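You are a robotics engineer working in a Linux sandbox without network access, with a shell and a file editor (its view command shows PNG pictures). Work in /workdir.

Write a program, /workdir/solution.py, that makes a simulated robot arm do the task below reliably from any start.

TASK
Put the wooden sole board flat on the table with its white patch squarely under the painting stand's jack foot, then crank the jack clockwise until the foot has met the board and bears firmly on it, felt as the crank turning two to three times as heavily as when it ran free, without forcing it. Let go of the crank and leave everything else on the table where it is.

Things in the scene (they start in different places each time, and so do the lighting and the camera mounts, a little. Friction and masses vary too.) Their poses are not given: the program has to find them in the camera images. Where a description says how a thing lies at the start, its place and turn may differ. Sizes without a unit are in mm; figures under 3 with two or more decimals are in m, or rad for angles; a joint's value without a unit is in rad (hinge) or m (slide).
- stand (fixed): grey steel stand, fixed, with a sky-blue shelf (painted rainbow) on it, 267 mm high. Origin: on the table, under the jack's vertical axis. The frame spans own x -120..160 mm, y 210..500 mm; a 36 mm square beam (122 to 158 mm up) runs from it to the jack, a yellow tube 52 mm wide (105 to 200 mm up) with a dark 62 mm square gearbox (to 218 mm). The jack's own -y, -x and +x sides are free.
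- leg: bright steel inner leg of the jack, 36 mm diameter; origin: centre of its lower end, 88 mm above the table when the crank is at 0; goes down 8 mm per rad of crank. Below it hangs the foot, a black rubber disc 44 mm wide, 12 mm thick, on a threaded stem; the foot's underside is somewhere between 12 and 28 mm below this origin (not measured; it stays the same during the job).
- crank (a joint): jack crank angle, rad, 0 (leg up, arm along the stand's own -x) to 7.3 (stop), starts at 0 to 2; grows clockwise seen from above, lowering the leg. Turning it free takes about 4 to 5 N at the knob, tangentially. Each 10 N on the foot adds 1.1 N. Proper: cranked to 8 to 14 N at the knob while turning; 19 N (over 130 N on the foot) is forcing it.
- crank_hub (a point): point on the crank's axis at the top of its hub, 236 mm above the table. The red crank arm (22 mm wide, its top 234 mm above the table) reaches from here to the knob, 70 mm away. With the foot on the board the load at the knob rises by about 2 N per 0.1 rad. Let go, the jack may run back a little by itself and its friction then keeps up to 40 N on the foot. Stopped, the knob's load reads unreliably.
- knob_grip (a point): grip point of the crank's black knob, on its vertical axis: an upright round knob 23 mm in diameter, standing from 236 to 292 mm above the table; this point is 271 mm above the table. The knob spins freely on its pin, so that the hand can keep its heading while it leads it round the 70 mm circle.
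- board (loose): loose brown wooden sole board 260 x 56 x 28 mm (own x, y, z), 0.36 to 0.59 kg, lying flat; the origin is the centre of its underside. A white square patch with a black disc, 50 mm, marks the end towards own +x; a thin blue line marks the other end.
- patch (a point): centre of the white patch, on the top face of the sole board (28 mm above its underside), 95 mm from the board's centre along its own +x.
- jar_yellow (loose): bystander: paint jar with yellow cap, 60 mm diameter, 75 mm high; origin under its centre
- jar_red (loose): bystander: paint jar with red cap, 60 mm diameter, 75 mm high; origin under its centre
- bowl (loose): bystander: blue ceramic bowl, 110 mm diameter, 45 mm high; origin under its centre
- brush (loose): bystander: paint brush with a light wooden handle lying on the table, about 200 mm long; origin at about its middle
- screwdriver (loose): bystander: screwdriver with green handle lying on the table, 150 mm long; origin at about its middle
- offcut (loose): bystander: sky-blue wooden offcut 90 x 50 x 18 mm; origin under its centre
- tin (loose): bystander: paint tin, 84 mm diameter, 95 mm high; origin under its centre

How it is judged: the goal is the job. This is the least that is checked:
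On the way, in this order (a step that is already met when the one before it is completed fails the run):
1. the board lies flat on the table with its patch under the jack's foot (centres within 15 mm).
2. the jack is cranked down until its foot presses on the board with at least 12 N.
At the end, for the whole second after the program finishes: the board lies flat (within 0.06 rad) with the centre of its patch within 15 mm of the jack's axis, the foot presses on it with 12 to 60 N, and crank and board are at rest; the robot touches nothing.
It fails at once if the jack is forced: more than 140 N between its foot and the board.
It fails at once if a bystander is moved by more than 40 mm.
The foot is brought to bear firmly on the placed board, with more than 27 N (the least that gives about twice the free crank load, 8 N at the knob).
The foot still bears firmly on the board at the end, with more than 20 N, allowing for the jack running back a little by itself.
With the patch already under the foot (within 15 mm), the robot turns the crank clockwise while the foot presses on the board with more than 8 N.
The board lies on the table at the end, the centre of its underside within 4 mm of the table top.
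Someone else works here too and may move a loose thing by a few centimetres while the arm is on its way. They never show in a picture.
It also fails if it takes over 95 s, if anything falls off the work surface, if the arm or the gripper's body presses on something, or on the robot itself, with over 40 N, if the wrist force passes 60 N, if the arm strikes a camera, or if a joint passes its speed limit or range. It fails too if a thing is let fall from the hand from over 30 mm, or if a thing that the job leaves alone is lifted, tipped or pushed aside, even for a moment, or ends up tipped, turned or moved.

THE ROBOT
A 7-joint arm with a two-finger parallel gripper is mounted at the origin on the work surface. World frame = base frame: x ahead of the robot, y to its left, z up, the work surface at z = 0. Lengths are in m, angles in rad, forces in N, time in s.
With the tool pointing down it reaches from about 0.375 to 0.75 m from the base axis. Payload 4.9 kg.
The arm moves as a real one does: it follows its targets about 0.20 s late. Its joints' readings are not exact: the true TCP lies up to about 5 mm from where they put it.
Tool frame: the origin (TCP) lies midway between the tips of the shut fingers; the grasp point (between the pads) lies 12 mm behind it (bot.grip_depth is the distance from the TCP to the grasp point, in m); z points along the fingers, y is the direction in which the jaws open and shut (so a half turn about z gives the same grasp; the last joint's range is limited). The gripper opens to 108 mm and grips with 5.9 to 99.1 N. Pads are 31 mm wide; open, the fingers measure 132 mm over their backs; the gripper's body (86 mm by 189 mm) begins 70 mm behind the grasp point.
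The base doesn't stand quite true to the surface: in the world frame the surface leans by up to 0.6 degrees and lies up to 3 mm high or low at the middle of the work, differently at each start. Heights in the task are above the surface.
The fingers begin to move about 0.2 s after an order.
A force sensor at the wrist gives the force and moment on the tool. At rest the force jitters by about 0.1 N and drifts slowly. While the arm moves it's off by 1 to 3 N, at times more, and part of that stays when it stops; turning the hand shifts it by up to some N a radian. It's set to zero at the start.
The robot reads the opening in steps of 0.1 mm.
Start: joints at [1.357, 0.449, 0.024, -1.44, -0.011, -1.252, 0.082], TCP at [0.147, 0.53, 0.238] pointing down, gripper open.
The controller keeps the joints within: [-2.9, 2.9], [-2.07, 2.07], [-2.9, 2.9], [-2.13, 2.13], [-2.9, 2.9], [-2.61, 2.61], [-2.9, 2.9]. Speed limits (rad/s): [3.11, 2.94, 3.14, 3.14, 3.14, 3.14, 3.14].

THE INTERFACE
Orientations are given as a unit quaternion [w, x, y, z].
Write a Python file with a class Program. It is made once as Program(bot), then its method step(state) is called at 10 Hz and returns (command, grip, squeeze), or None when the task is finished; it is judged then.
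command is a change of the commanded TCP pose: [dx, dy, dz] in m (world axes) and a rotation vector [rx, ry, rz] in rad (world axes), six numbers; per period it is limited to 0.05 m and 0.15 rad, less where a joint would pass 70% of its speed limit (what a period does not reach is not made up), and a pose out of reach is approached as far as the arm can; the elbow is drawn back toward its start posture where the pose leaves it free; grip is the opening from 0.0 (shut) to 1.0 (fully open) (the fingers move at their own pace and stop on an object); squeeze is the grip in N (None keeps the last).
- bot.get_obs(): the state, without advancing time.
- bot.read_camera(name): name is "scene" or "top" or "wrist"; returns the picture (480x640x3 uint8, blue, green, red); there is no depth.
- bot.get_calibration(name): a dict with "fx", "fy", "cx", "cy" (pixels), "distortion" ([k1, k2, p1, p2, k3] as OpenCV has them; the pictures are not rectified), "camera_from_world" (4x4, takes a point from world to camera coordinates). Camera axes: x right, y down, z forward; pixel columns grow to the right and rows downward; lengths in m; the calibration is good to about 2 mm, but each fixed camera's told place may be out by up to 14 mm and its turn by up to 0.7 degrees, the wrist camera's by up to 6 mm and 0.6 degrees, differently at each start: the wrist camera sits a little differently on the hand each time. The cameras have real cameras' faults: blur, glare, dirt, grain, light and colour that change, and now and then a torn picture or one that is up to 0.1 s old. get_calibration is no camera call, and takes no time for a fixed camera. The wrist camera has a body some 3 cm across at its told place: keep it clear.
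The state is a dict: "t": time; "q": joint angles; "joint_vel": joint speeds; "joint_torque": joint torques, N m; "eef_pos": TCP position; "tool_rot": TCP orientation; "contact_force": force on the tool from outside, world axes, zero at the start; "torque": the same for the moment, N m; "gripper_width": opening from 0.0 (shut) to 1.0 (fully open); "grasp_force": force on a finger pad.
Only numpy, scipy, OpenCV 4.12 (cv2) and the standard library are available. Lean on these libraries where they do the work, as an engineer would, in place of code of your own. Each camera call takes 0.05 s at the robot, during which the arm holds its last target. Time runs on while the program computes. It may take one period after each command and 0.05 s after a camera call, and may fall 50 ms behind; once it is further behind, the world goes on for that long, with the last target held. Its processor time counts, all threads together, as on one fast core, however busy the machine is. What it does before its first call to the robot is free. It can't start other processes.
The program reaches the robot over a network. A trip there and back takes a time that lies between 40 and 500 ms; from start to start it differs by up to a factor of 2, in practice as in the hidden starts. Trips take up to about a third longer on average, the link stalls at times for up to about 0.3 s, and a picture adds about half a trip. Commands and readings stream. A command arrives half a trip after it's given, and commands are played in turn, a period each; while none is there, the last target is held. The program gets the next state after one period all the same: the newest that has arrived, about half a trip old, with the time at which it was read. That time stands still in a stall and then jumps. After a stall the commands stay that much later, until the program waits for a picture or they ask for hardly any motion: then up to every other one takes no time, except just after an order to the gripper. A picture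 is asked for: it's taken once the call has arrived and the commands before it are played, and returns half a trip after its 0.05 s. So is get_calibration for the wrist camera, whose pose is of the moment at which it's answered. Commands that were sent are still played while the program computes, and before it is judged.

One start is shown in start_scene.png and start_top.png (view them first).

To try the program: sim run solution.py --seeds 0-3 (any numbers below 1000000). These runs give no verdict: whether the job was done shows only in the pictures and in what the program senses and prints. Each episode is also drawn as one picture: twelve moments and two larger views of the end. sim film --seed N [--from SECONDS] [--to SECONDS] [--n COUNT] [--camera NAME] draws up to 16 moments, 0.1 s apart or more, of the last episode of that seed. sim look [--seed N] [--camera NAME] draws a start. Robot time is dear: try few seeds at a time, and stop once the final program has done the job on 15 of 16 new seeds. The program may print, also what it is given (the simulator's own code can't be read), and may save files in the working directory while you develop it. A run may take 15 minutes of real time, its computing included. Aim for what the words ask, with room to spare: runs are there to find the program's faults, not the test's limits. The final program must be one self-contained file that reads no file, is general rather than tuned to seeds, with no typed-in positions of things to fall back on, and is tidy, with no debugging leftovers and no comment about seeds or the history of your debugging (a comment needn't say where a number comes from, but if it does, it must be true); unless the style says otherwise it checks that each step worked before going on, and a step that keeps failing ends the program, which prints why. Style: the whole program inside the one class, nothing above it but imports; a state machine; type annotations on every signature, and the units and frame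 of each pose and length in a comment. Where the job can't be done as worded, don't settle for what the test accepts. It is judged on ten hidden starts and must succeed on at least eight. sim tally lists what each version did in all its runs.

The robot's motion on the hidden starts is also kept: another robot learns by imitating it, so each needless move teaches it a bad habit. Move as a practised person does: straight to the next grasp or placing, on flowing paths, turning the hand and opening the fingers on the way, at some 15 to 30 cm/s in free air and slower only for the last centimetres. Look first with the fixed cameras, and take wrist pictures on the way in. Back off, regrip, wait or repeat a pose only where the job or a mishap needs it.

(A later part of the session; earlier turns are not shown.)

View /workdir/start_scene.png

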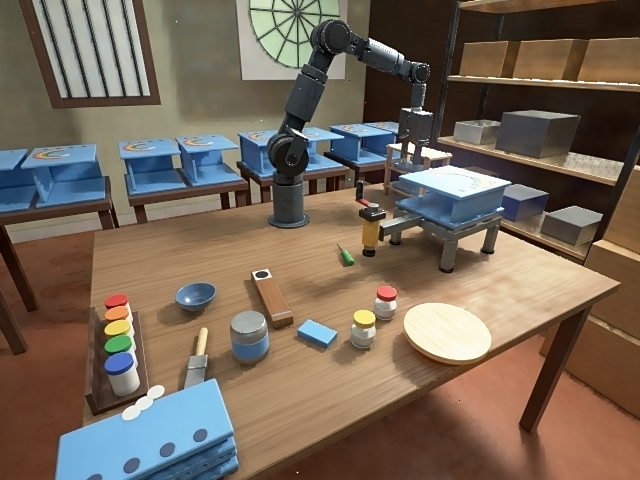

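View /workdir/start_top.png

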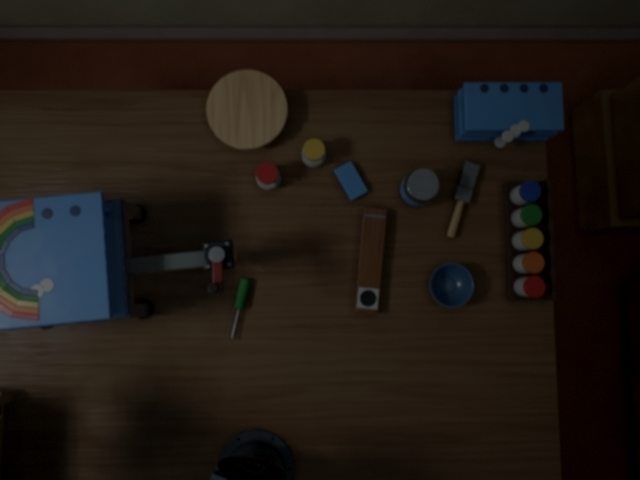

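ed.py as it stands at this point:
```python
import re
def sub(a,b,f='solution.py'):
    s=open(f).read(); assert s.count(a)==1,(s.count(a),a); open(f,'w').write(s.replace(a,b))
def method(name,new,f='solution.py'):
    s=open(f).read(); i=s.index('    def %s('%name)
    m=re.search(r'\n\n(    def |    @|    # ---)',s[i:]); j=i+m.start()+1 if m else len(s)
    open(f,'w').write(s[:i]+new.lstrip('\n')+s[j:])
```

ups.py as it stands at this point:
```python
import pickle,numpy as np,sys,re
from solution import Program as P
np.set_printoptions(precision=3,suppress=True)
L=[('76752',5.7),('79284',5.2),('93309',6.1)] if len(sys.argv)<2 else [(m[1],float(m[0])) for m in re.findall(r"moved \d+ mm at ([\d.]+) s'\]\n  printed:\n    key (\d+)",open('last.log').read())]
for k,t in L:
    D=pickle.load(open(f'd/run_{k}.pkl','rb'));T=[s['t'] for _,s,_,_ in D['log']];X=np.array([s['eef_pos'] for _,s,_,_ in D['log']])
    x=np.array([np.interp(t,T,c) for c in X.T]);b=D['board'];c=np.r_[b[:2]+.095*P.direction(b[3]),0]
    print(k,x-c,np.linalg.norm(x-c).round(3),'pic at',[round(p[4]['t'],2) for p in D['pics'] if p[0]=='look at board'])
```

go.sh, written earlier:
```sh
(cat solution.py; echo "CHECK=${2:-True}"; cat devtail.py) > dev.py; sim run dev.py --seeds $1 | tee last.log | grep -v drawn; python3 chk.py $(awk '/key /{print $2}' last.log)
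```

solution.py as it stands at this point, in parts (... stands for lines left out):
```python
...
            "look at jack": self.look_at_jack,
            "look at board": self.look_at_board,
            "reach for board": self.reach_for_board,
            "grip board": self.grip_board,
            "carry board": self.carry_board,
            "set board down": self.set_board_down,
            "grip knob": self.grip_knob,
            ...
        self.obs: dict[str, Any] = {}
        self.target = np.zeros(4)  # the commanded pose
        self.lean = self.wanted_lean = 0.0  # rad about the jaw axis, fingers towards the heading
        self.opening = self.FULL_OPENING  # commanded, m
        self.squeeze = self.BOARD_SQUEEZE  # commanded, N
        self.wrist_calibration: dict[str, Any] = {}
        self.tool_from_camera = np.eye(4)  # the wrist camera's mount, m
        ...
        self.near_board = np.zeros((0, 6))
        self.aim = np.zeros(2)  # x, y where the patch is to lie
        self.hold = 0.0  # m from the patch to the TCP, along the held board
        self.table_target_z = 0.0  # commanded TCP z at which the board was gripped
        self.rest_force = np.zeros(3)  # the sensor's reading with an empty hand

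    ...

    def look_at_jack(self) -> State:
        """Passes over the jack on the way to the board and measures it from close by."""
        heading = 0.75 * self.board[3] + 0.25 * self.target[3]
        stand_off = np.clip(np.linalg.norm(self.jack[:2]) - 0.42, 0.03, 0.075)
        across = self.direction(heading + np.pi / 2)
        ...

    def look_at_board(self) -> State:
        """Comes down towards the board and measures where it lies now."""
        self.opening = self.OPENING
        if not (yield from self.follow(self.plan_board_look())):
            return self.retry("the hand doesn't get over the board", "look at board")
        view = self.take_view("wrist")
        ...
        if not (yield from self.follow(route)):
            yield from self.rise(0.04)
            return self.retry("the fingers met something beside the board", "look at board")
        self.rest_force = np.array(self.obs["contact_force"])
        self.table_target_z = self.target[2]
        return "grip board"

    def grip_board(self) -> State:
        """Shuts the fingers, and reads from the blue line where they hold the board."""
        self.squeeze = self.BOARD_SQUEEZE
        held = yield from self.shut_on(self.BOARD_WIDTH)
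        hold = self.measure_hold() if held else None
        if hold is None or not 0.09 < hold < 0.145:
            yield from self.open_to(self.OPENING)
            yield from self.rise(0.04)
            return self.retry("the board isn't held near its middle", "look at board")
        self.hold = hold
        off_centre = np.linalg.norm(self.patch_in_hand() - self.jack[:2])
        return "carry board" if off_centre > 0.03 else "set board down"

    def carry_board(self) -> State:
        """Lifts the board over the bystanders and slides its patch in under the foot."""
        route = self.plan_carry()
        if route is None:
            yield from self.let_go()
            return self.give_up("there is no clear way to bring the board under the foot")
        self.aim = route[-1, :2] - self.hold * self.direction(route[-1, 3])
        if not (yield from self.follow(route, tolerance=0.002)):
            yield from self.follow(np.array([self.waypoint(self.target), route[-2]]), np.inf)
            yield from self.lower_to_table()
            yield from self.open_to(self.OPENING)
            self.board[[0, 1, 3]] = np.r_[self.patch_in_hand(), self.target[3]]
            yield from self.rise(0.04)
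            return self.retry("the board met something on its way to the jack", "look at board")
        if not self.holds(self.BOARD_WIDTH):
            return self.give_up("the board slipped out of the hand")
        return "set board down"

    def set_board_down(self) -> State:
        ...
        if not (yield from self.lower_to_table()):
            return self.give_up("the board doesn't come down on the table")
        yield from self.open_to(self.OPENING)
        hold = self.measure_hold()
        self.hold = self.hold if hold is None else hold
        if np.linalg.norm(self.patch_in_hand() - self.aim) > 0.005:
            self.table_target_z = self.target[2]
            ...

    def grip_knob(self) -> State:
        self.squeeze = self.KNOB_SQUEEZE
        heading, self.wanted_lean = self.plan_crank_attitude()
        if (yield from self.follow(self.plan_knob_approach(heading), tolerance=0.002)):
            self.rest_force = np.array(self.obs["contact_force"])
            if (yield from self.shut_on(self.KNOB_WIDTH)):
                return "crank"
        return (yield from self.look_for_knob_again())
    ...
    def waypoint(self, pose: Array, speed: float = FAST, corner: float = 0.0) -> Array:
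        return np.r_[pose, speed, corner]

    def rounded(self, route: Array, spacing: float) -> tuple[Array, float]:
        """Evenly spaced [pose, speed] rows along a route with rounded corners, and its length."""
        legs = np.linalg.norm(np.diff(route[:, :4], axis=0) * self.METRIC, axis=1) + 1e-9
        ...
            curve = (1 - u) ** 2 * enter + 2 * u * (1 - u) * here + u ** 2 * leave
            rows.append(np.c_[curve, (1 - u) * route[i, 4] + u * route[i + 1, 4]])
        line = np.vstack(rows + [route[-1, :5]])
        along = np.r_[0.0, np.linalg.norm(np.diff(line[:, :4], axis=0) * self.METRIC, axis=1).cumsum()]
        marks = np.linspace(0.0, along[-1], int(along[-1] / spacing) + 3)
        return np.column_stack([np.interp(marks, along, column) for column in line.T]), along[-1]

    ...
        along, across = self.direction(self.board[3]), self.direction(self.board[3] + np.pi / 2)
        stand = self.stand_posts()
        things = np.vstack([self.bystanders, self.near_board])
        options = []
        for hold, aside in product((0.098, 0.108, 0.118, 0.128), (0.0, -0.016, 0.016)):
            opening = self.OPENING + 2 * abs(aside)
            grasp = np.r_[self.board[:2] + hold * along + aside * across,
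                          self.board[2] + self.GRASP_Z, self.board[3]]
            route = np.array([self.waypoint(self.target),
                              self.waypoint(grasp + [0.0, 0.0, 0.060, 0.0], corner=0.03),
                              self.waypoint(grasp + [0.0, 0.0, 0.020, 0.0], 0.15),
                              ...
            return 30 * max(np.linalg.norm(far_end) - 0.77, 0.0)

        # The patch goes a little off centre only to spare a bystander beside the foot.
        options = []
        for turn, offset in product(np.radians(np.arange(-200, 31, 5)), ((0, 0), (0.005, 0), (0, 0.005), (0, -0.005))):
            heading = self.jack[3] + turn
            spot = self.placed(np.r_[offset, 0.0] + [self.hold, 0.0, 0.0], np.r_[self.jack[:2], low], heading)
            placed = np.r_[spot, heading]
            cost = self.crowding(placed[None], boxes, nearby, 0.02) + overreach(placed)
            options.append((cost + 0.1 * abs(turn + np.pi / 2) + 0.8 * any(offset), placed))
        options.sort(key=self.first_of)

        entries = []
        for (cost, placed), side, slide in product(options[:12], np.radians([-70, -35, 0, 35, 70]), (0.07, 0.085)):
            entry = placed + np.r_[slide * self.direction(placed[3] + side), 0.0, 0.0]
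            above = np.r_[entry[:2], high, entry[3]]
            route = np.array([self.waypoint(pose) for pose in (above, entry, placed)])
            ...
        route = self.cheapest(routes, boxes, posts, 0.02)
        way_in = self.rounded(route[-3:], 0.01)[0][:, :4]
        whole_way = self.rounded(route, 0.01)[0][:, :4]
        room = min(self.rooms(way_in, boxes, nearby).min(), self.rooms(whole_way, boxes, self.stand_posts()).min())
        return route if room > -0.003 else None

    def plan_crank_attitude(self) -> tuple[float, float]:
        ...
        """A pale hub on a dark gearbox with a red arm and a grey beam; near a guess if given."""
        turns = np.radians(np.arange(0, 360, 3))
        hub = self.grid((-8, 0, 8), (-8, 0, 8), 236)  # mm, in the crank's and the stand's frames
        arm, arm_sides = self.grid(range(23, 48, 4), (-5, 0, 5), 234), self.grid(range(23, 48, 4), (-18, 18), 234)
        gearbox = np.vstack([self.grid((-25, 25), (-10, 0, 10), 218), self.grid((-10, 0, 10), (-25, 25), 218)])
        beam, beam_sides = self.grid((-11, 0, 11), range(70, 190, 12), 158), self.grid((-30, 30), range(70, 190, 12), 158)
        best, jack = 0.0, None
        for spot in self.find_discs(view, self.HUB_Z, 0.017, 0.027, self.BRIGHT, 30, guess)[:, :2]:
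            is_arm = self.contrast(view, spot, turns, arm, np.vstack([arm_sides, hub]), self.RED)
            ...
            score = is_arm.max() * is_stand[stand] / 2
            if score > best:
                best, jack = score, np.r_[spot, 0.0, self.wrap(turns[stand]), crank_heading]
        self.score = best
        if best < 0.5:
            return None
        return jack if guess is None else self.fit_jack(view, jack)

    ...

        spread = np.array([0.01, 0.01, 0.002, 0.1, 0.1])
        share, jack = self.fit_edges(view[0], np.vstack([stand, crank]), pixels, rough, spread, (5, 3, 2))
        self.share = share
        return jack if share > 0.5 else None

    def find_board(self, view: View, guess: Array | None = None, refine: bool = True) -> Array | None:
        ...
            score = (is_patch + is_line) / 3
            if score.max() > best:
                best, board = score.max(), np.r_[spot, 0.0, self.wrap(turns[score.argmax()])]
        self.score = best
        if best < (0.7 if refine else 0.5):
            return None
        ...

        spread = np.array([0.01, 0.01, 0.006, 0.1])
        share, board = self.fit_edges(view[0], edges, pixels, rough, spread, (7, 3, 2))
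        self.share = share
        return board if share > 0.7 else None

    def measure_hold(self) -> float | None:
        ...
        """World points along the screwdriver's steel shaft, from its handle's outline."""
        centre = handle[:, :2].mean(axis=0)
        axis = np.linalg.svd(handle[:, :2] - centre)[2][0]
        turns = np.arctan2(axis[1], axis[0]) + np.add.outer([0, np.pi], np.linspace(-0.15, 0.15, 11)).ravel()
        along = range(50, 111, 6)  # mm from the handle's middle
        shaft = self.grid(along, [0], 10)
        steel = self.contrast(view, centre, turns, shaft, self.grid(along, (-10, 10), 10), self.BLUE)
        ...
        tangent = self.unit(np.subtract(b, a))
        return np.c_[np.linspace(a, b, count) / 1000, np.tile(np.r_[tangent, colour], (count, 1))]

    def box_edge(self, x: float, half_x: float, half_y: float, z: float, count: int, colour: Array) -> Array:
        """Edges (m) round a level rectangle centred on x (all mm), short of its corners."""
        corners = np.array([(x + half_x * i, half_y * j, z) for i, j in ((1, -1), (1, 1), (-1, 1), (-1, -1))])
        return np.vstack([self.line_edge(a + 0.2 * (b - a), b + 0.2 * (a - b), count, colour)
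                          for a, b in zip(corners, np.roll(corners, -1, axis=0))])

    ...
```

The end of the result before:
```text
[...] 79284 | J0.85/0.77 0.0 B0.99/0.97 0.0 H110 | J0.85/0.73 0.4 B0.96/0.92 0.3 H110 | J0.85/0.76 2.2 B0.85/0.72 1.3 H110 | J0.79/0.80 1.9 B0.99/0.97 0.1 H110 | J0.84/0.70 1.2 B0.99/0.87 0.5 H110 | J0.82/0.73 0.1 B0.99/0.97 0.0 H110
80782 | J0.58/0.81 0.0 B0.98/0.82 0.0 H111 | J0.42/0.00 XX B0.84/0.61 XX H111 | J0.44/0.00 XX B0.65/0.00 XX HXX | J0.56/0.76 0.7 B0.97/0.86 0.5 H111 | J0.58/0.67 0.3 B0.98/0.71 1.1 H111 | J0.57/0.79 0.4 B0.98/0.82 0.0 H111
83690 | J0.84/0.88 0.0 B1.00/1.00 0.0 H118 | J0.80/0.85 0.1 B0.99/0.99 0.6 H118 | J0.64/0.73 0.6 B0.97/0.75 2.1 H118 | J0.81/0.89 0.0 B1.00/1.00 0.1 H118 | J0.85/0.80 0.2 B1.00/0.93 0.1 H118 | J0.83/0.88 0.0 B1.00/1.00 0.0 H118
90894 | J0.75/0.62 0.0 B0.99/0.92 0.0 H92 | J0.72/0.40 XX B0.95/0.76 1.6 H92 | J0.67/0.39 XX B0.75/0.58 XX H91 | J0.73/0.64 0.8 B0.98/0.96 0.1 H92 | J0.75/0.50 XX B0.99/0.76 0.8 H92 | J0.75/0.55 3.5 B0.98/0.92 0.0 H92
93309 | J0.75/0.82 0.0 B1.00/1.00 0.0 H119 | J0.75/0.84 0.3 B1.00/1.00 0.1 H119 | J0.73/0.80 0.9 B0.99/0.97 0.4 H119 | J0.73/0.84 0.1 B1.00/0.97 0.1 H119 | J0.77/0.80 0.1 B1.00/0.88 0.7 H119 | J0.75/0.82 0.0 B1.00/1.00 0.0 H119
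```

```bash
cd /workdir; cat > e8.py <<'E'
from ed import *
s=open('solution.py').read().replace("        self.score = best\n","").replace("        self.share = share\n","");open('solution.py','w').write(s)
sub("        if best < 0.5:\n","        if best < (0.5 if guess is None else 0.3):\n")
sub("return jack if share > 0.5 else None","return jack if share > 0.45 else None")
sub("return board if share > 0.7 else None","return board if share > 0.6 else None")
sub("""        self.rest_force = np.array(self.obs["contact_force"])
        self.table_target_z = self.target[2]
""","""        self.hold = float((self.target[:2] - self.board[:2]) @ self.direction(self.board[3]))
        self.grip_z = self.target[2]
""")
method('grip_board','''
    def grip_board(self) -> State:
        """Shuts the fingers, and reads from the blue line where they hold the board."""
        self.squeeze = self.BOARD_SQUEEZE
        held = yield from self.shut_on(self.BOARD_WIDTH)
        if held:
            self.hold = self.measure_hold() or self.hold
        if not held or not 0.09 < self.hold < 0.145:
            yield from self.open_to(self.OPENING)
            yield from self.rise(0.04)
            return self.retry("the board isn't held near its middle", "look at board")
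        off_centre = np.linalg.norm(self.patch_in_hand() - self.aim)
        return "carry board" if off_centre > 0.03 else "set board down"
''')
method('carry_board','''
    def carry_board(self) -> State:
        """Lifts the board over the bystanders and slides its patch in under the foot."""
        route = self.plan_carry()
        if route is None:
            yield from self.let_go()
            return self.give_up("there is no clear way to bring the board under the foot")
        self.aim = route[-1, :2] - self.hold * self.direction(route[-1, 3])
        if not (yield from self.follow(route, tolerance=0.002)):
            yield from self.follow(self.way_back(route), np.inf)
            yield from self.open_to(self.OPENING)
            yield from self.rise(self.CARRY_LIFT)
            return self.retry("the board doesn't get to the jack", "look at jack")
        if not self.holds(self.BOARD_WIDTH):
            return self.give_up("the board slipped out of the hand")
        return "set board down"
''')
sub("""        hold = self.measure_hold()
        self.hold = self.hold if hold is None else hold
""","""        self.hold = self.measure_hold() or self.hold
""")
sub("""    def rounded(""",'''    def way_back(self, route: Array) -> Array:
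        """The part of a route that has been followed, in reverse and at a gentler pace."""
        poses = self.rounded(route, 0.02)[0][:, :4]
        here = np.argmin(np.linalg.norm((poses - self.target) * self.METRIC, axis=1))
        passed = poses[:max(here, 1)][::-1]
        return np.array([self.waypoint(pose, 0.15, 0.01) for pose in (self.target, *passed)])

    def rounded(''')
sub("""        heading = 0.75 * self.board[3]""","""        self.opening = self.FULL_OPENING
        heading = 0.75 * self.board[3]""")
sub("""        heading, self.wanted_lean =""","""        self.opening = self.OPENING
        heading, self.wanted_lean =""") if False else None
sub("        self.table_target_z = 0.0  # commanded TCP z at which the board was gripped","        self.table_target_z = 0.0  # TCP z at which the board was gripped, m")
s=open('solution.py').read().replace("table_target_z","grip_z");open('solution.py','w').write(s)
# line lengths
sub("""        along = np.r_[0.0, np.linalg.norm(np.diff(line[:, :4], axis=0) * self.METRIC, axis=1).cumsum()]
""","""        steps = np.linalg.norm(np.diff(line[:, :4], axis=0) * self.METRIC, axis=1)
        along = np.r_[0.0, steps.cumsum()]
""")
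sub("""        options = []
        for turn, offset in product(np.radians(np.arange(-200, 31, 5)), ((0, 0), (0.005, 0), (0, 0.005), (0, -0.005))):
            heading = self.jack[3] + turn
            spot = self.placed(np.r_[offset, 0.0] + [self.hold, 0.0, 0.0], np.r_[self.jack[:2], low], heading)
            placed = np.r_[spot, heading]
""","""        offsets = ((0.0, 0.0), (0.005, 0.0), (0.0, 0.005), (0.0, -0.005))  # hand frame, m
        options = []
        for turn, offset in product(np.radians(np.arange(-200, 31, 5)), offsets):
            heading = self.jack[3] + turn
            from_axis = np.array([offset[0] + self.hold, offset[1], 0.0])
            placed = np.r_[self.placed(from_axis, np.r_[self.jack[:2], low], heading), heading]
""")
sub("""        for (cost, placed), side, slide in product(options[:12], np.radians([-70, -35, 0, 35, 70]), (0.07, 0.085)):
""","""        sides, slides = np.radians([-70, -35, 0, 35, 70]), (0.07, 0.085)  # off the board's axis; m
        for (cost, placed), side, slide in product(options[:12], sides, slides):
""")
sub("room = min(self.rooms(way_in, boxes, nearby).min(), self.rooms(","room = min(self.rooms(way_in, boxes, nearby).min(),\n                   self.rooms(")
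sub("""        arm, arm_sides = self.grid(range(23, 48, 4), (-5, 0, 5), 234), self.grid(range(23, 48, 4), (-18, 18), 234)
        gearbox = np.vstack([self.grid((-25, 25), (-10, 0, 10), 218), self.grid((-10, 0, 10), (-25, 25), 218)])
        beam, beam_sides = self.grid((-11, 0, 11), range(70, 190, 12), 158), self.grid((-30, 30), range(70, 190, 12), 158)
""","""        arm = self.grid(range(23, 48, 4), (-5, 0, 5), 234)
        arm_sides = self.grid(range(23, 48, 4), (-18, 18), 234)
        gearbox = np.vstack([self.grid((-25, 25), (-10, 0, 10), 218),
                             self.grid((-10, 0, 10), (-25, 25), 218)])
        beam = self.grid((-11, 0, 11), range(70, 190, 12), 158)
        beam_sides = self.grid((-30, 30), range(70, 190, 12), 158)
""")
sub("""        turns = np.arctan2(axis[1], axis[0]) + np.add.outer([0, np.pi], np.linspace(-0.15, 0.15, 11)).ravel()
""","""        either_end = np.add.outer([0, np.pi], np.linspace(-0.15, 0.15, 11)).ravel()
        turns = np.arctan2(axis[1], axis[0]) + either_end
""")
sub("z: float, count: int, colour: Array) -> Array:","z: float, count: int,\n                 colour: Array) -> Array:")
sub("""        corners = np.array([(x + half_x * i, half_y * j, z) for i, j in ((1, -1), (1, 1), (-1, 1), (-1, -1))])
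""","""        signs = ((1, -1), (1, 1), (-1, 1), (-1, -1))
        corners = np.array([(x + half_x * i, half_y * j, z) for i, j in signs])
""")
E
python3 e8.py; sed -i 's/table_target_z/grip_z/;s/sj=p.score/sj=0/;s/sb=p.score/sb=0/' t1.py; awk 'length>108{print FILENAME":"FNR": "length}' solution.py; sed -n 1,330p solution.py
```

```bash
cd /workdir; bash go.sh 1000-1007; python3 ups.py x
```

View /workdir/m.png

```text
from collections.abc import Callable, Generator, Sequence
from itertools import product
from typing import Any

import cv2
import numpy as np
from scipy.optimize import least_squares
from scipy.spatial.transform import Rotation


class Program:
    """Puts the sole board's patch under the jack and cranks the foot down on it.

    A state machine: each state is a generator that yields one hand pose per
    period and returns the name of the next state.

    Lengths are in m, angles in rad, forces in N, in the world frame, unless a
    comment says otherwise.
      pose      [x, y, z, heading] of the TCP, tool down; heading is that of tool x
      waypoint  a pose, then the speed on the way to it (m/s) and its corner radius
      hand frame  origin at the TCP, x along the heading (camera side), z up
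      jack      [x, y, table z, heading of the stand's own x, heading of the crank arm]
      board     [x, y of the patch, table z, heading from the patch to the blue line]
      post      an upright cylinder to keep clear of: [x, y, radius, low z, high z, group]
      view      (BGR picture as floats, 3x4 matrix from world points to pixels)
    """

    Array = np.ndarray
    View = tuple[np.ndarray, np.ndarray]
    State = Generator[np.ndarray, None, str]
    Motion = Generator[np.ndarray, None, bool]

    PERIOD = 0.1  # s
    TRIES = 3  # failures of one kind that end the program

    # The things, m; heights are above the table.
    BOARD_WIDTH, BOARD_TOP, BOARD_HALF_LENGTH = 0.056, 0.028, 0.130
    PATCH_TO_CENTRE, PATCH_TO_LINE = 0.095, 0.207
    HUB_Z, KNOB_Z, KNOB_WIDTH, CRANK_RADIUS = 0.236, 0.271, 0.023, 0.070

    # The hand, m and N.
    FULL_OPENING, OPENING = 0.108, 0.076
    BOARD_SQUEEZE, KNOB_SQUEEZE = 80.0, 35.0
    REACH = (0.39, 0.75)  # TCP from the base axis
    CRANK_REACH = 0.72  # further out, at the knob's height, the elbow is nearly straight
    WRIST_TO_TCP = 0.48

    # TCP heights above the table, m.
    JACK_LOOK_Z, BOARD_LOOK_Z = 0.335, 0.140
    GRASP_Z = 0.016  # shallow, so that the gripper's body stays above the tin
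    CARRY_LIFT = 0.115  # the board's underside clears the tin
    LEAN_FROM_Z = 0.22  # the hand only changes its lean above the gearbox
    SLIDE_LIFT = 0.008  # the board's top clears the lowest foot

    # Motion.
    FAST, SLOW = 0.28, 0.07  # m/s
    ACCELERATION = 0.6  # m/s^2
    METRIC = np.array([1.0, 1.0, 1.0, 0.22])  # m of path per m and per rad of heading
    BUMP = 18.0  # N: a change of force that stops a move

    # The crank, rad of crank angle and N at the knob.
    FIRST_CONTACT, LAST_CONTACT = 4.0, 6.0  # where the foot can meet the board
    LEAD = 0.14  # how far the command may run ahead of the crank there
    SAG = 0.025  # how far the arm stays behind its command under the final load
    LOAD_SLOPE = 31.0  # N/rad, as the wrist feels it with the foot on the board
    LOAD_RATIO = 2.4  # final load over free load
    LOAD_LIMIT = 15.0

    HAND_ROW = 228  # wrist pictures show the hand from this row down

    # Mixes of blue, green and red.
    BRIGHT = np.array([1.0, 1.0, 1.0]) / 3
    BLUE = np.array([1.0, 0.0, -1.0])
    RED = np.array([0.0, -1.0, 1.0])
    YELLOW = np.array([-1.0, 1.0, 0.0])

    # Rectified pictures: world x, y of the first cell (m), cells along x and y, cell size (m).
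    MAP_ORIGIN, MAP_SHAPE, MAP_CELL = np.array([0.22, -0.60]), (340, 500), 0.002

    def __init__(self, bot: Any) -> None:
        self.bot = bot
        self.states: dict[str, Callable[[], Program.State]] = {
            "survey": self.survey,
            "look at jack": self.look_at_jack,
            "look at board": self.look_at_board,
            "reach for board": self.reach_for_board,
            "grip board": self.grip_board,
            "carry board": self.carry_board,
            "set board down": self.set_board_down,
            "grip knob": self.grip_knob,
            "crank": self.crank,
            "let go": self.let_go,
        }
        self.running = self.survey()
        self.failures: dict[str, int] = {}
        self.obs: dict[str, Any] = {}
        self.target = np.zeros(4)  # the commanded pose
        self.lean = self.wanted_lean = 0.0  # rad about the jaw axis, fingers towards the heading
        self.opening = self.FULL_OPENING  # commanded, m
        self.squeeze = self.BOARD_SQUEEZE  # commanded, N
        self.wrist_calibration: dict[str, Any] = {}
        self.tool_from_camera = np.eye(4)  # the wrist camera's mount, m
        self.jack = np.zeros(5)
        self.turned = 1.0  # crank angle last known; at first the middle of where it may start
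        self.board = np.zeros(4)
        self.bystanders = np.zeros((0, 6))  # posts, from the fixed camera
        self.near_jack = np.zeros((0, 6))  # posts, from the wrist camera
        self.near_board = np.zeros((0, 6))
        self.aim = np.zeros(2)  # x, y where the patch is to lie
        self.hold = 0.0  # m from the patch to the TCP, along the held board
        self.grip_z = 0.0  # TCP z at which the board was gripped, m
        self.rest_force = np.zeros(3)  # the sensor's reading with an empty hand

    def step(self, state: dict[str, Any]) -> tuple[Array, float, float] | None:
        if not self.obs:
            self.target = self.pose_of(state)
        self.obs = state
        while True:
            try:
                pose = next(self.running)
                break
            except StopIteration as finished:
                if finished.value == "end":
                    return None
                self.running = self.states[finished.value]()
        change = pose - self.target
        change /= max(1.0, np.linalg.norm(change[:3]) / 0.04, abs(change[3]) / 0.14)
        before = self.attitude()
        self.target = self.target + change
        if self.target[2] > self.LEAN_FROM_Z:
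            self.lean += np.clip(self.wanted_lean - self.lean, -0.025, 0.025)
        command = np.r_[change[:3], (self.attitude() * before.inv()).as_rotvec()]
        return command, self.opening / self.FULL_OPENING, self.squeeze

    def attitude(self) -> Rotation:
        """World from hand frame, as commanded."""
        return Rotation.from_euler("ZY", [self.target[3], -self.lean])

    def retry(self, reason: str, state: str) -> str:
        """The state to go on with after a failure, or the end if it keeps failing."""
        self.failures[reason] = self.failures.get(reason, 0) + 1
        if self.failures[reason] >= self.TRIES:
            return self.give_up(reason)
        print(f"Trying again: {reason}.")
        return state

    @staticmethod
    def give_up(reason: str) -> str:
        print(f"Giving up: {reason}.")
        return "end"

    # ------------------------------------------------------------------ states

    def survey(self) -> State:
        """Finds the jack, the board and the bystanders with the fixed cameras."""
        self.wrist_calibration = self.bot.get_calibration("wrist")
        self.tool_from_camera = np.linalg.inv(
            self.wrist_calibration["camera_from_world"] @ self.world_from_tool(self.obs))
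        top = self.take_view("top")
        jack, board = self.find_jack(top), self.find_board(top)
        if jack is None or board is None:
            scene = self.take_view("scene")
            jack = self.find_jack(scene) if jack is None else jack
            board = self.find_board(scene) if board is None else board
        if jack is None or board is None:
            yield from self.wait(2)
            return self.retry("the fixed cameras don't show both jack and board", "survey")
        self.jack, self.board = jack, board
        self.bystanders = self.find_bystanders(top)
        return "look at jack"

    def look_at_jack(self) -> State:
        """Passes over the jack on the way to the board and measures it from close by."""
        self.opening = self.FULL_OPENING
        heading = 0.75 * self.board[3] + 0.25 * self.target[3]
        stand_off = np.clip(np.linalg.norm(self.jack[:2]) - 0.42, 0.03, 0.075)
        across = self.direction(heading + np.pi / 2)
        aside = 0.04 * np.sign((self.board[:2] - self.jack[:2]) @ across)
        spot = self.jack[:2] - stand_off * self.direction(heading) + aside * across
        look = np.r_[spot, self.JACK_LOOK_Z, heading]
        if not (yield from self.follow(self.plan_high_route(look), tolerance=0.03)):
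            return self.retry("the hand doesn't get over the jack", "look at jack")
        self.calibrate_wrist(self.take_view("wrist"))
        yield from self.follow(np.array([self.waypoint(look)] * 2), tolerance=0.003)
        view = self.take_view("wrist")
        jack = self.find_jack(view, self.jack)
        if jack is None:
            return self.retry("the wrist camera doesn't show the jack", "look at jack")
        shift = jack[:2] - self.jack[:2]  # takes out the fixed camera's error
        self.board[:2] += shift
        self.bystanders[:, :2] += shift
        self.jack, self.aim = jack, jack[:2].copy()
        self.near_jack = self.find_bystanders(view, self.HAND_ROW)
        return "look at board"

    def look_at_board(self) -> State:
        """Comes down towards the board and measures where it lies now."""
        self.opening = self.OPENING
        if not (yield from self.follow(self.plan_board_look())):
            return self.retry("the hand doesn't get over the board", "look at board")
        view = self.take_view("wrist")
        board = self.find_board(view, self.board)
        if board is None:
            rough = self.find_board(view, self.board, refine=False)
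            self.board = self.board if rough is None else rough
            return self.retry("the wrist camera doesn't show the whole board", "look at board")
        self.board = board
        self.near_board = self.find_blue_and_green(view, self.HAND_ROW)
        return "reach for board"

    def reach_for_board(self) -> State:
        route, self.opening = self.plan_grasp()
        if not (yield from self.follow(route)):
            yield from self.rise(0.04)
            return self.retry("the fingers met something beside the board", "look at board")
        self.hold = float((self.target[:2] - self.board[:2]) @ self.direction(self.board[3]))
        self.grip_z = self.target[2]
        return "grip board"

    def grip_board(self) -> State:
        """Shuts the fingers, and reads from the blue line where they hold the board."""
        self.squeeze = self.BOARD_SQUEEZE
        held = yield from self.shut_on(self.BOARD_WIDTH)
        if held:
            self.hold = self.measure_hold() or self.hold
        if not held or not 0.09 < self.hold < 0.145:
            yield from self.open_to(self.OPENING)
            yield from self.rise(0.04)
            return self.retry("the board isn't held near its middle", "look at board")
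        off_centre = np.linalg.norm(self.patch_in_hand() - self.aim)
        return "carry board" if off_centre > 0.03 else "set board down"

    def carry_board(self) -> State:
        """Lifts the board over the bystanders and slides its patch in under the foot."""
        route = self.plan_carry()
        if route is None:
            yield from self.let_go()
            return self.give_up("there is no clear way to bring the board under the foot")
        self.aim = route[-1, :2] - self.hold * self.direction(route[-1, 3])
        if not (yield from self.follow(route, tolerance=0.002)):
            yield from self.follow(self.way_back(route), np.inf)
            yield from self.open_to(self.OPENING)
            yield from self.rise(self.CARRY_LIFT)
            return self.retry("the board doesn't get to the jack", "look at jack")
        if not self.holds(self.BOARD_WIDTH):
            return self.give_up("the board slipped out of the hand")
        return "set board down"

    def set_board_down(self) -> State:
        """Lowers the board until the table bears it, lets go and checks where it lies."""
        error = self.aim - self.patch_in_hand()
        if np.linalg.norm(error) > 0.004:
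            centred = np.r_[self.target[:2] + error, self.grip_z + 0.004, self.target[3]]
            yield from self.follow(np.array([self.waypoint(self.target),
                                             self.waypoint(centred, self.SLOW)]), tolerance=0.002)
        if not (yield from self.lower_to_table()):
            return self.give_up("the board doesn't come down on the table")
        yield from self.open_to(self.OPENING)
        self.hold = self.measure_hold() or self.hold
        if np.linalg.norm(self.patch_in_hand() - self.aim) > 0.005:
            self.grip_z = self.target[2]
            return self.retry("the patch isn't squarely under the foot", "grip board")
        return "grip knob"

    def grip_knob(self) -> State:
        self.squeeze = self.KNOB_SQUEEZE
        heading, self.wanted_lean = self.plan_crank_attitude()
        if (yield from self.follow(self.plan_knob_approach(heading), tolerance=0.002)):
            self.rest_force = np.array(self.obs["contact_force"])
            if (yield from self.shut_on(self.KNOB_WIDTH)):
                return "crank"
        return (yield from self.look_for_knob_again())

    def look_for_knob_again(self) -> State:
        yield from self.open_to(self.OPENING)
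        yield from self.rise(self.JACK_LOOK_Z - self.target[2])
        yield from self.wait(2)
        jack = self.find_jack(self.take_view("wrist"), self.jack)
        self.jack = self.jack if jack is None else jack
        return self.retry("the knob isn't between the fingers", "grip knob")

    def crank(self) -> State:
        """Leads the knob round clockwise until it turns LOAD_RATIO times as heavily as when free.

        Where the foot can meet the board, the command runs only so far ahead of the crank
        that the load it may still add is less than the rise that is wanted.
        """
        arm = self.unit(self.target[:2] - self.jack[:2])
        commanded = self.turned = self.crank_angle(self.jack)
        zero = np.arctan2(arm[1], arm[0]) + commanded  # the arm's heading at crank angle 0
        centre = self.target[:3] - np.r_[self.CRANK_RADIUS * arm, 0.0]
        speed = 0.0  # rad/s
        history: list[tuple[float, float]] = []  # crank angle and load
        for _ in range(300):
            arm = self.unit(self.obs["eef_pos"][:2] - centre[:2])
            self.turned += self.wrap(zero - self.turned - np.arctan2(arm[1], arm[0]))
            force = self.obs["contact_force"] - self.rest_force
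            load = force[1] * arm[0] - force[0] * arm[1]
            history.append((self.turned, load))
            if not self.holds(self.KNOB_WIDTH):
                self.jack[4] = np.arctan2(arm[1], arm[0])
                return (yield from self.look_for_knob_again())
            if load > self.LOAD_LIMIT or np.linalg.norm(force) > 35.0:
                yield self.pose_of(self.obs)
                yield from self.let_go()
                return self.give_up(f"the crank jams at {self.turned:.1f} rad")
            if self.turned > self.LAST_CONTACT + 0.6:
                break

            furthest = max(self.FIRST_CONTACT + 0.1, self.turned + self.LEAD)
            earlier = [f for angle, f in history if 0.22 < self.turned - angle < 0.55]
            if earlier and self.turned > self.FIRST_CONTACT - 0.2:
                free = float(np.median(earlier))
                wanted = free + (self.LOAD_RATIO - 1) * np.clip(free, 4.0, 4.2)
                if load > wanted - 0.4 and history[-2][1] > wanted - 1.5:
                    print(f"Knob load: {free:.1f} N running free, {load:.1f} N on the board.")
                    yield from self.wait(1)
                    return "let go"
                furthest = min(furthest, self.turned + self.SAG + (wanted - load) / self.LOAD_SLOPE)

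            braking = np.sqrt(0.36 ** 2 + 5.0 * max(self.FIRST_CONTACT - 0.15 - commanded, 0.0))
            speed = min(speed + 0.4, braking, 1.6)
            commanded = np.clip(furthest, commanded - 0.02, commanded + speed * self.PERIOD)
            # The circle gives way to radial and vertical force, in m per N and period.
            centre[:2] += 4e-5 * (force[:2] @ arm) * arm
            centre[2] += 2e-5 * (force[2] - np.clip(force[2], -2.0, 2.0))
            knob = centre[:2] + self.CRANK_RADIUS * self.direction(zero - commanded)
            yield np.r_[knob, centre[2], self.target[3]]
        yield from self.let_go()
        return self.give_up("the foot doesn't come to bear on the board")
```

```text
seed 1000: ran (33.8 s, 0.4 s of it while the program computed)
  peaks (forces smoothed over 0.04 s; joint_speed as a share of its limit): {'wrist_N': 16.26, 'joint_speed': 0.36}; upsets: ['board was moved 30 mm at 4.8 s']
  printed:
    key 59234
    Knob load: 4.1 N running free, 9.7 N on the board.
    look at jack@0.0 | look at board@3.7 | reach for board@5.8 | grip board@7.7 | hold=0.1181 | carry board@8.3 | set board down@12.9 | hold=0.1181 | grip knob@15.5 | crank@19.5 | let go@28.4 | end@29.8
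    jack [ 0.5773  0.0885 -0.0057 -0.0719  2.0167] end angle 5.80 board [ 0.4419 -0.1823 -0.0023  0.4924] hold 0.1181 aim [0. 0.]
seed 1001: ran (35.16 s, 0.38 s of it while the program computed)
  peaks (forces smoothed over 0.04 s; joint_speed as a share of its limit): {'wrist_N': 14.71, 'joint_speed': 0.39}; upsets: ['board was moved 31 mm at 6.6 s']
  printed:
    key 23395
    Knob load: 3.4 N running free, 8.7 N on the board.
    look at jack@0.0 | look at board@4.6 | reach for board@7.2 | grip board@9.0 | hold=0.1179 | carry board@9.6 | set board down@14.1 | hold=0.1179 | grip knob@16.1 | crank@19.9 | let go@30.2 | end@31.7
    jack [ 0.6601 -0.0276 -0.0031  0.2134  3.2013] end angle 5.76 board [ 0.3478 -0.2467 -0.001  -0.3312] hold 0.1179 aim [0. 0.]
seed 1002: ran (30.84 s, 0.38 s of it while the program computed)
  peaks (forces smoothed over 0.04 s; joint_speed as a share of its limit): {'wrist_N': 19.64, 'joint_speed': 0.36}
  printed:
    key 73082
    Knob load: 3.5 N running free, 8.7 N on the board.
    look at jack@0.0 | look at board@3.7 | reach for board@6.2 | grip board@8.0 | hold=0.1185 | carry board@8.7 | set board down@13.2 | hold=0.1183 | grip knob@15.2 | crank@18.9 | let go@25.8 | end@27.3
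    jack [ 0.5791  0.0285 -0.002  -0.1634  2.2992] end angle 5.05 board [ 0.3575 -0.3702  0.0025 -0.1028] hold 0.1183 aim [ 0. -0.]
seed 1003: ran (27.87 s, 0.38 s of it while the program computed)
  peaks (forces smoothed over 0.04 s; joint_speed as a share of its limit): {'wrist_N': 17.49, 'joint_speed': 0.36}; upsets: ['board was moved 34 mm at 5.2 s']
  printed:
    key 64649
    Knob load: 3.7 N running free, 9.5 N on the board.
    look at jack@0.0 | look at board@4.1 | reach for board@6.1 | grip board@8.0 | hold=0.1182 | carry board@8.5 | set board down@12.5 | hold=0.118 | grip knob@14.4 | crank@18.1 | let go@23.0 | end@24.4
    jack [ 0.5141 -0.0815 -0.0034 -0.0086  1.6315] end angle 4.72 board [ 0.404  -0.3398  0.001   0.36  ] hold 0.1180 aim [ 0. -0.]
seed 1004: ran (30.19 s, 0.38 s of it while the program computed)
  peaks (forces smoothed over 0.04 s; joint_speed as a share of its limit): {'wrist_N': 15.6, 'joint_speed': 0.37}; upsets: ['board was moved 32 mm at 5.2 s']
  printed:
    key 106
    Knob load: 3.7 N running free, 9.5 N on the board.
    look at jack@0.0 | look at board@4.0 | reach for board@5.9 | grip board@7.7 | hold=0.119 | carry board@8.2 | set board down@14.9 | hold=0.1192 | grip knob@16.6 | crank@20.1 | let go@24.7 | end@26.3
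    jack [ 0.5004 -0.0303 -0.0014 -0.1006  1.8117] end angle 4.51 board [ 0.3738 -0.2755 -0.0016  0.5055] hold 0.1192 aim [0.0014 0.0048]
seed 1005: ran (26.47 s, 0.38 s of it while the program computed)
  peaks (forces smoothed over 0.04 s; joint_speed as a share of its limit): {'wrist_N': 18.94, 'joint_speed': 0.36}
  printed:
    key 3667
    Knob load: 3.9 N running free, 9.3 N on the board.
    look at jack@0.0 | look at board@3.8 | reach for board@6.3 | grip board@8.2 | hold=0.1194 | carry board@8.7 | set board down@12.6 | hold=0.1193 | grip knob@14.3 | crank@18.3 | let go@21.6 | end@23.0
    jack [ 0.5414  0.0946 -0.0008 -0.096   1.3627] end angle 4.20 board [ 0.3373 -0.295  -0.0026 -0.4826] hold 0.1193 aim [0. 0.]
seed 1006: ran (32.72 s, 0.42 s of it while the program computed)
  peaks (forces smoothed over 0.04 s; joint_speed as a share of its limit): {'wrist_N': 17.97, 'joint_speed': 0.35}; upsets: ['board was moved 27 mm at 5.7 s']
  printed:
    key 3684
    Knob load: 3.6 N running free, 9.1 N on the board.
    look at jack@0.0 | look at board@4.1 | reach for board@6.4 | grip board@8.2 | hold=0.1203 | carry board@8.8 | set board down@12.7 | hold=0.1202 | grip knob@15.1 | crank@19.0 | let go@27.1 | end@28.9
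    jack [ 0.4947  0.0295 -0.0021 -0.2315  1.318 ] end angle 5.48 board [ 0.4667 -0.2396 -0.0005 -0.0267] hold 0.1202 aim [-0.  0.]
seed 1007: ran (26.04 s, 0.49 s of it while the program computed)
  peaks (forces smoothed over 0.04 s; joint_speed as a share of its limit): {'wrist_N': 19.4, 'joint_speed': 0.35}; upsets: ['board was moved 19 mm at 5.1 s']
  printed:
    key 78563
    Knob load: 3.6 N running free, 9.2 N on the board.
    look at jack@0.0 | look at board@3.6 | reach for board@6.0 | grip board@7.7 | hold=0.1191 | carry board@8.2 | set board down@12.0 | hold=0.1188 | grip knob@14.1 | crank@17.8 | let go@21.6 | end@22.9
    jack [ 0.6083  0.0696 -0.0031 -0.3295  1.6541] end angle 4.36 board [ 0.4501 -0.2438 -0.0009 -0.5276] hold 0.1188 aim [0. 0.]
8 run
59234 loads [ 4.3  4.4  4.1  4.2  4.2  4.1  4.3  3.9  3.9  4.7  6.2  6.6  7.8  8.9  9.5  9.7  8.1  9.8 10.1 10. ] maxrad 5.2 maxz 14.5 end 5.81
    [2.4, 1.9, 1.8, 3.8, 7.8, 14.7, 2.3, 15.3, 11.3, 2.0]
23395 loads [3.5 3.7 3.6 3.4 3.4 3.8 3.6 3.7 4.6 5.1 6.  6.8 8.  8.4 8.6 8.7 8.7 9.3 9.2 9.2] maxrad 4.7 maxz 6.5 end 5.77
    [2.4, 2.1, 1.7, 1.6, 5.6, 16.0, 2.1, 10.9, 10.7, 2.0]
73082 loads [3.4 3.6 3.2 3.6 3.5 3.9 3.7 3.3 4.  4.5 5.7 7.  7.5 8.3 8.7 8.7 8.8 9.  9.  9. ] maxrad 4.8 maxz 7.9 end 5.07
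    [1.7, 2.3, 1.9, 5.4, 6.8, 17.9, 8.3, 9.9, 9.8, 1.5]
64649 loads [3.5 3.7 3.6 3.6 3.7 3.6 3.6 4.1 3.9 4.  4.8 6.1 6.7 7.7 8.5 9.5 9.5 9.8 9.7 9.6] maxrad 3.3 maxz 5.7 end 4.73
    [2.3, 1.8, 1.5, 0.5, 5.3, 17.3, 2.3, 10.7, 10.6, 1.5]
106 loads [3.8 3.7 3.6 3.3 3.7 3.7 3.7 5.  5.1 6.2 6.8 7.2 8.3 8.6 9.5 9.5 8.6 8.5 9.4 9.5] maxrad 5.0 maxz 15.1 end 4.52
    [1.9, 2.3, 1.2, 6.8, 7.0, 5.7, 1.7, 16.0, 9.8, 1.6]
3667 loads [4.8 3.8 3.1 3.8 4.  3.9 3.7 3.4 4.3 5.1 5.9 6.8 8.4 8.7 8.9 9.2 9.  9.3 9.7 9.7] maxrad 5.5 maxz 15.9 end 4.23
    [1.8, 1.9, 1.4, 0.5, 6.2, 18.7, 2.1, 16.6, 13.2, 1.5]
3684 loads [3.5 3.7 3.2 3.4 3.9 3.9 4.3 4.8 5.5 6.2 7.  7.4 8.9 9.1 8.9 8.7 8.7 6.9 6.9 6.8] maxrad 4.9 maxz 17.5 end 5.50
    [2.2, 2.1, 1.6, 0.8, 5.8, 7.1, 2.0, 18.5, 9.4, 1.9]
78563 loads [3.8 3.4 3.  3.1 3.2 3.6 3.6 3.7 3.5 3.4 4.3 4.6 5.7 6.1 7.6 8.7 9.1 8.9 8.8 7.9] maxrad 7.4 maxz 13.9 end 4.40
    [2.2, 2.0, 1.5, 0.7, 7.3, 22.4, 1.9, 15.4, 13.1, 1.7]
59234 [0.011 0.095 0.28 ] 0.295 pic at [6.03]
23395 [0.005 0.032 0.202] 0.204 pic at [7.49]
64649 [-0.017  0.087  0.269] 0.284 pic at [6.35]
106 [-0.001  0.051  0.246] 0.251 pic at [6.1]
3684 [-0.079  0.06   0.211] 0.233 pic at [6.59]
78563 [-0.029  0.148  0.231] 0.276 pic at [6.17]
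```

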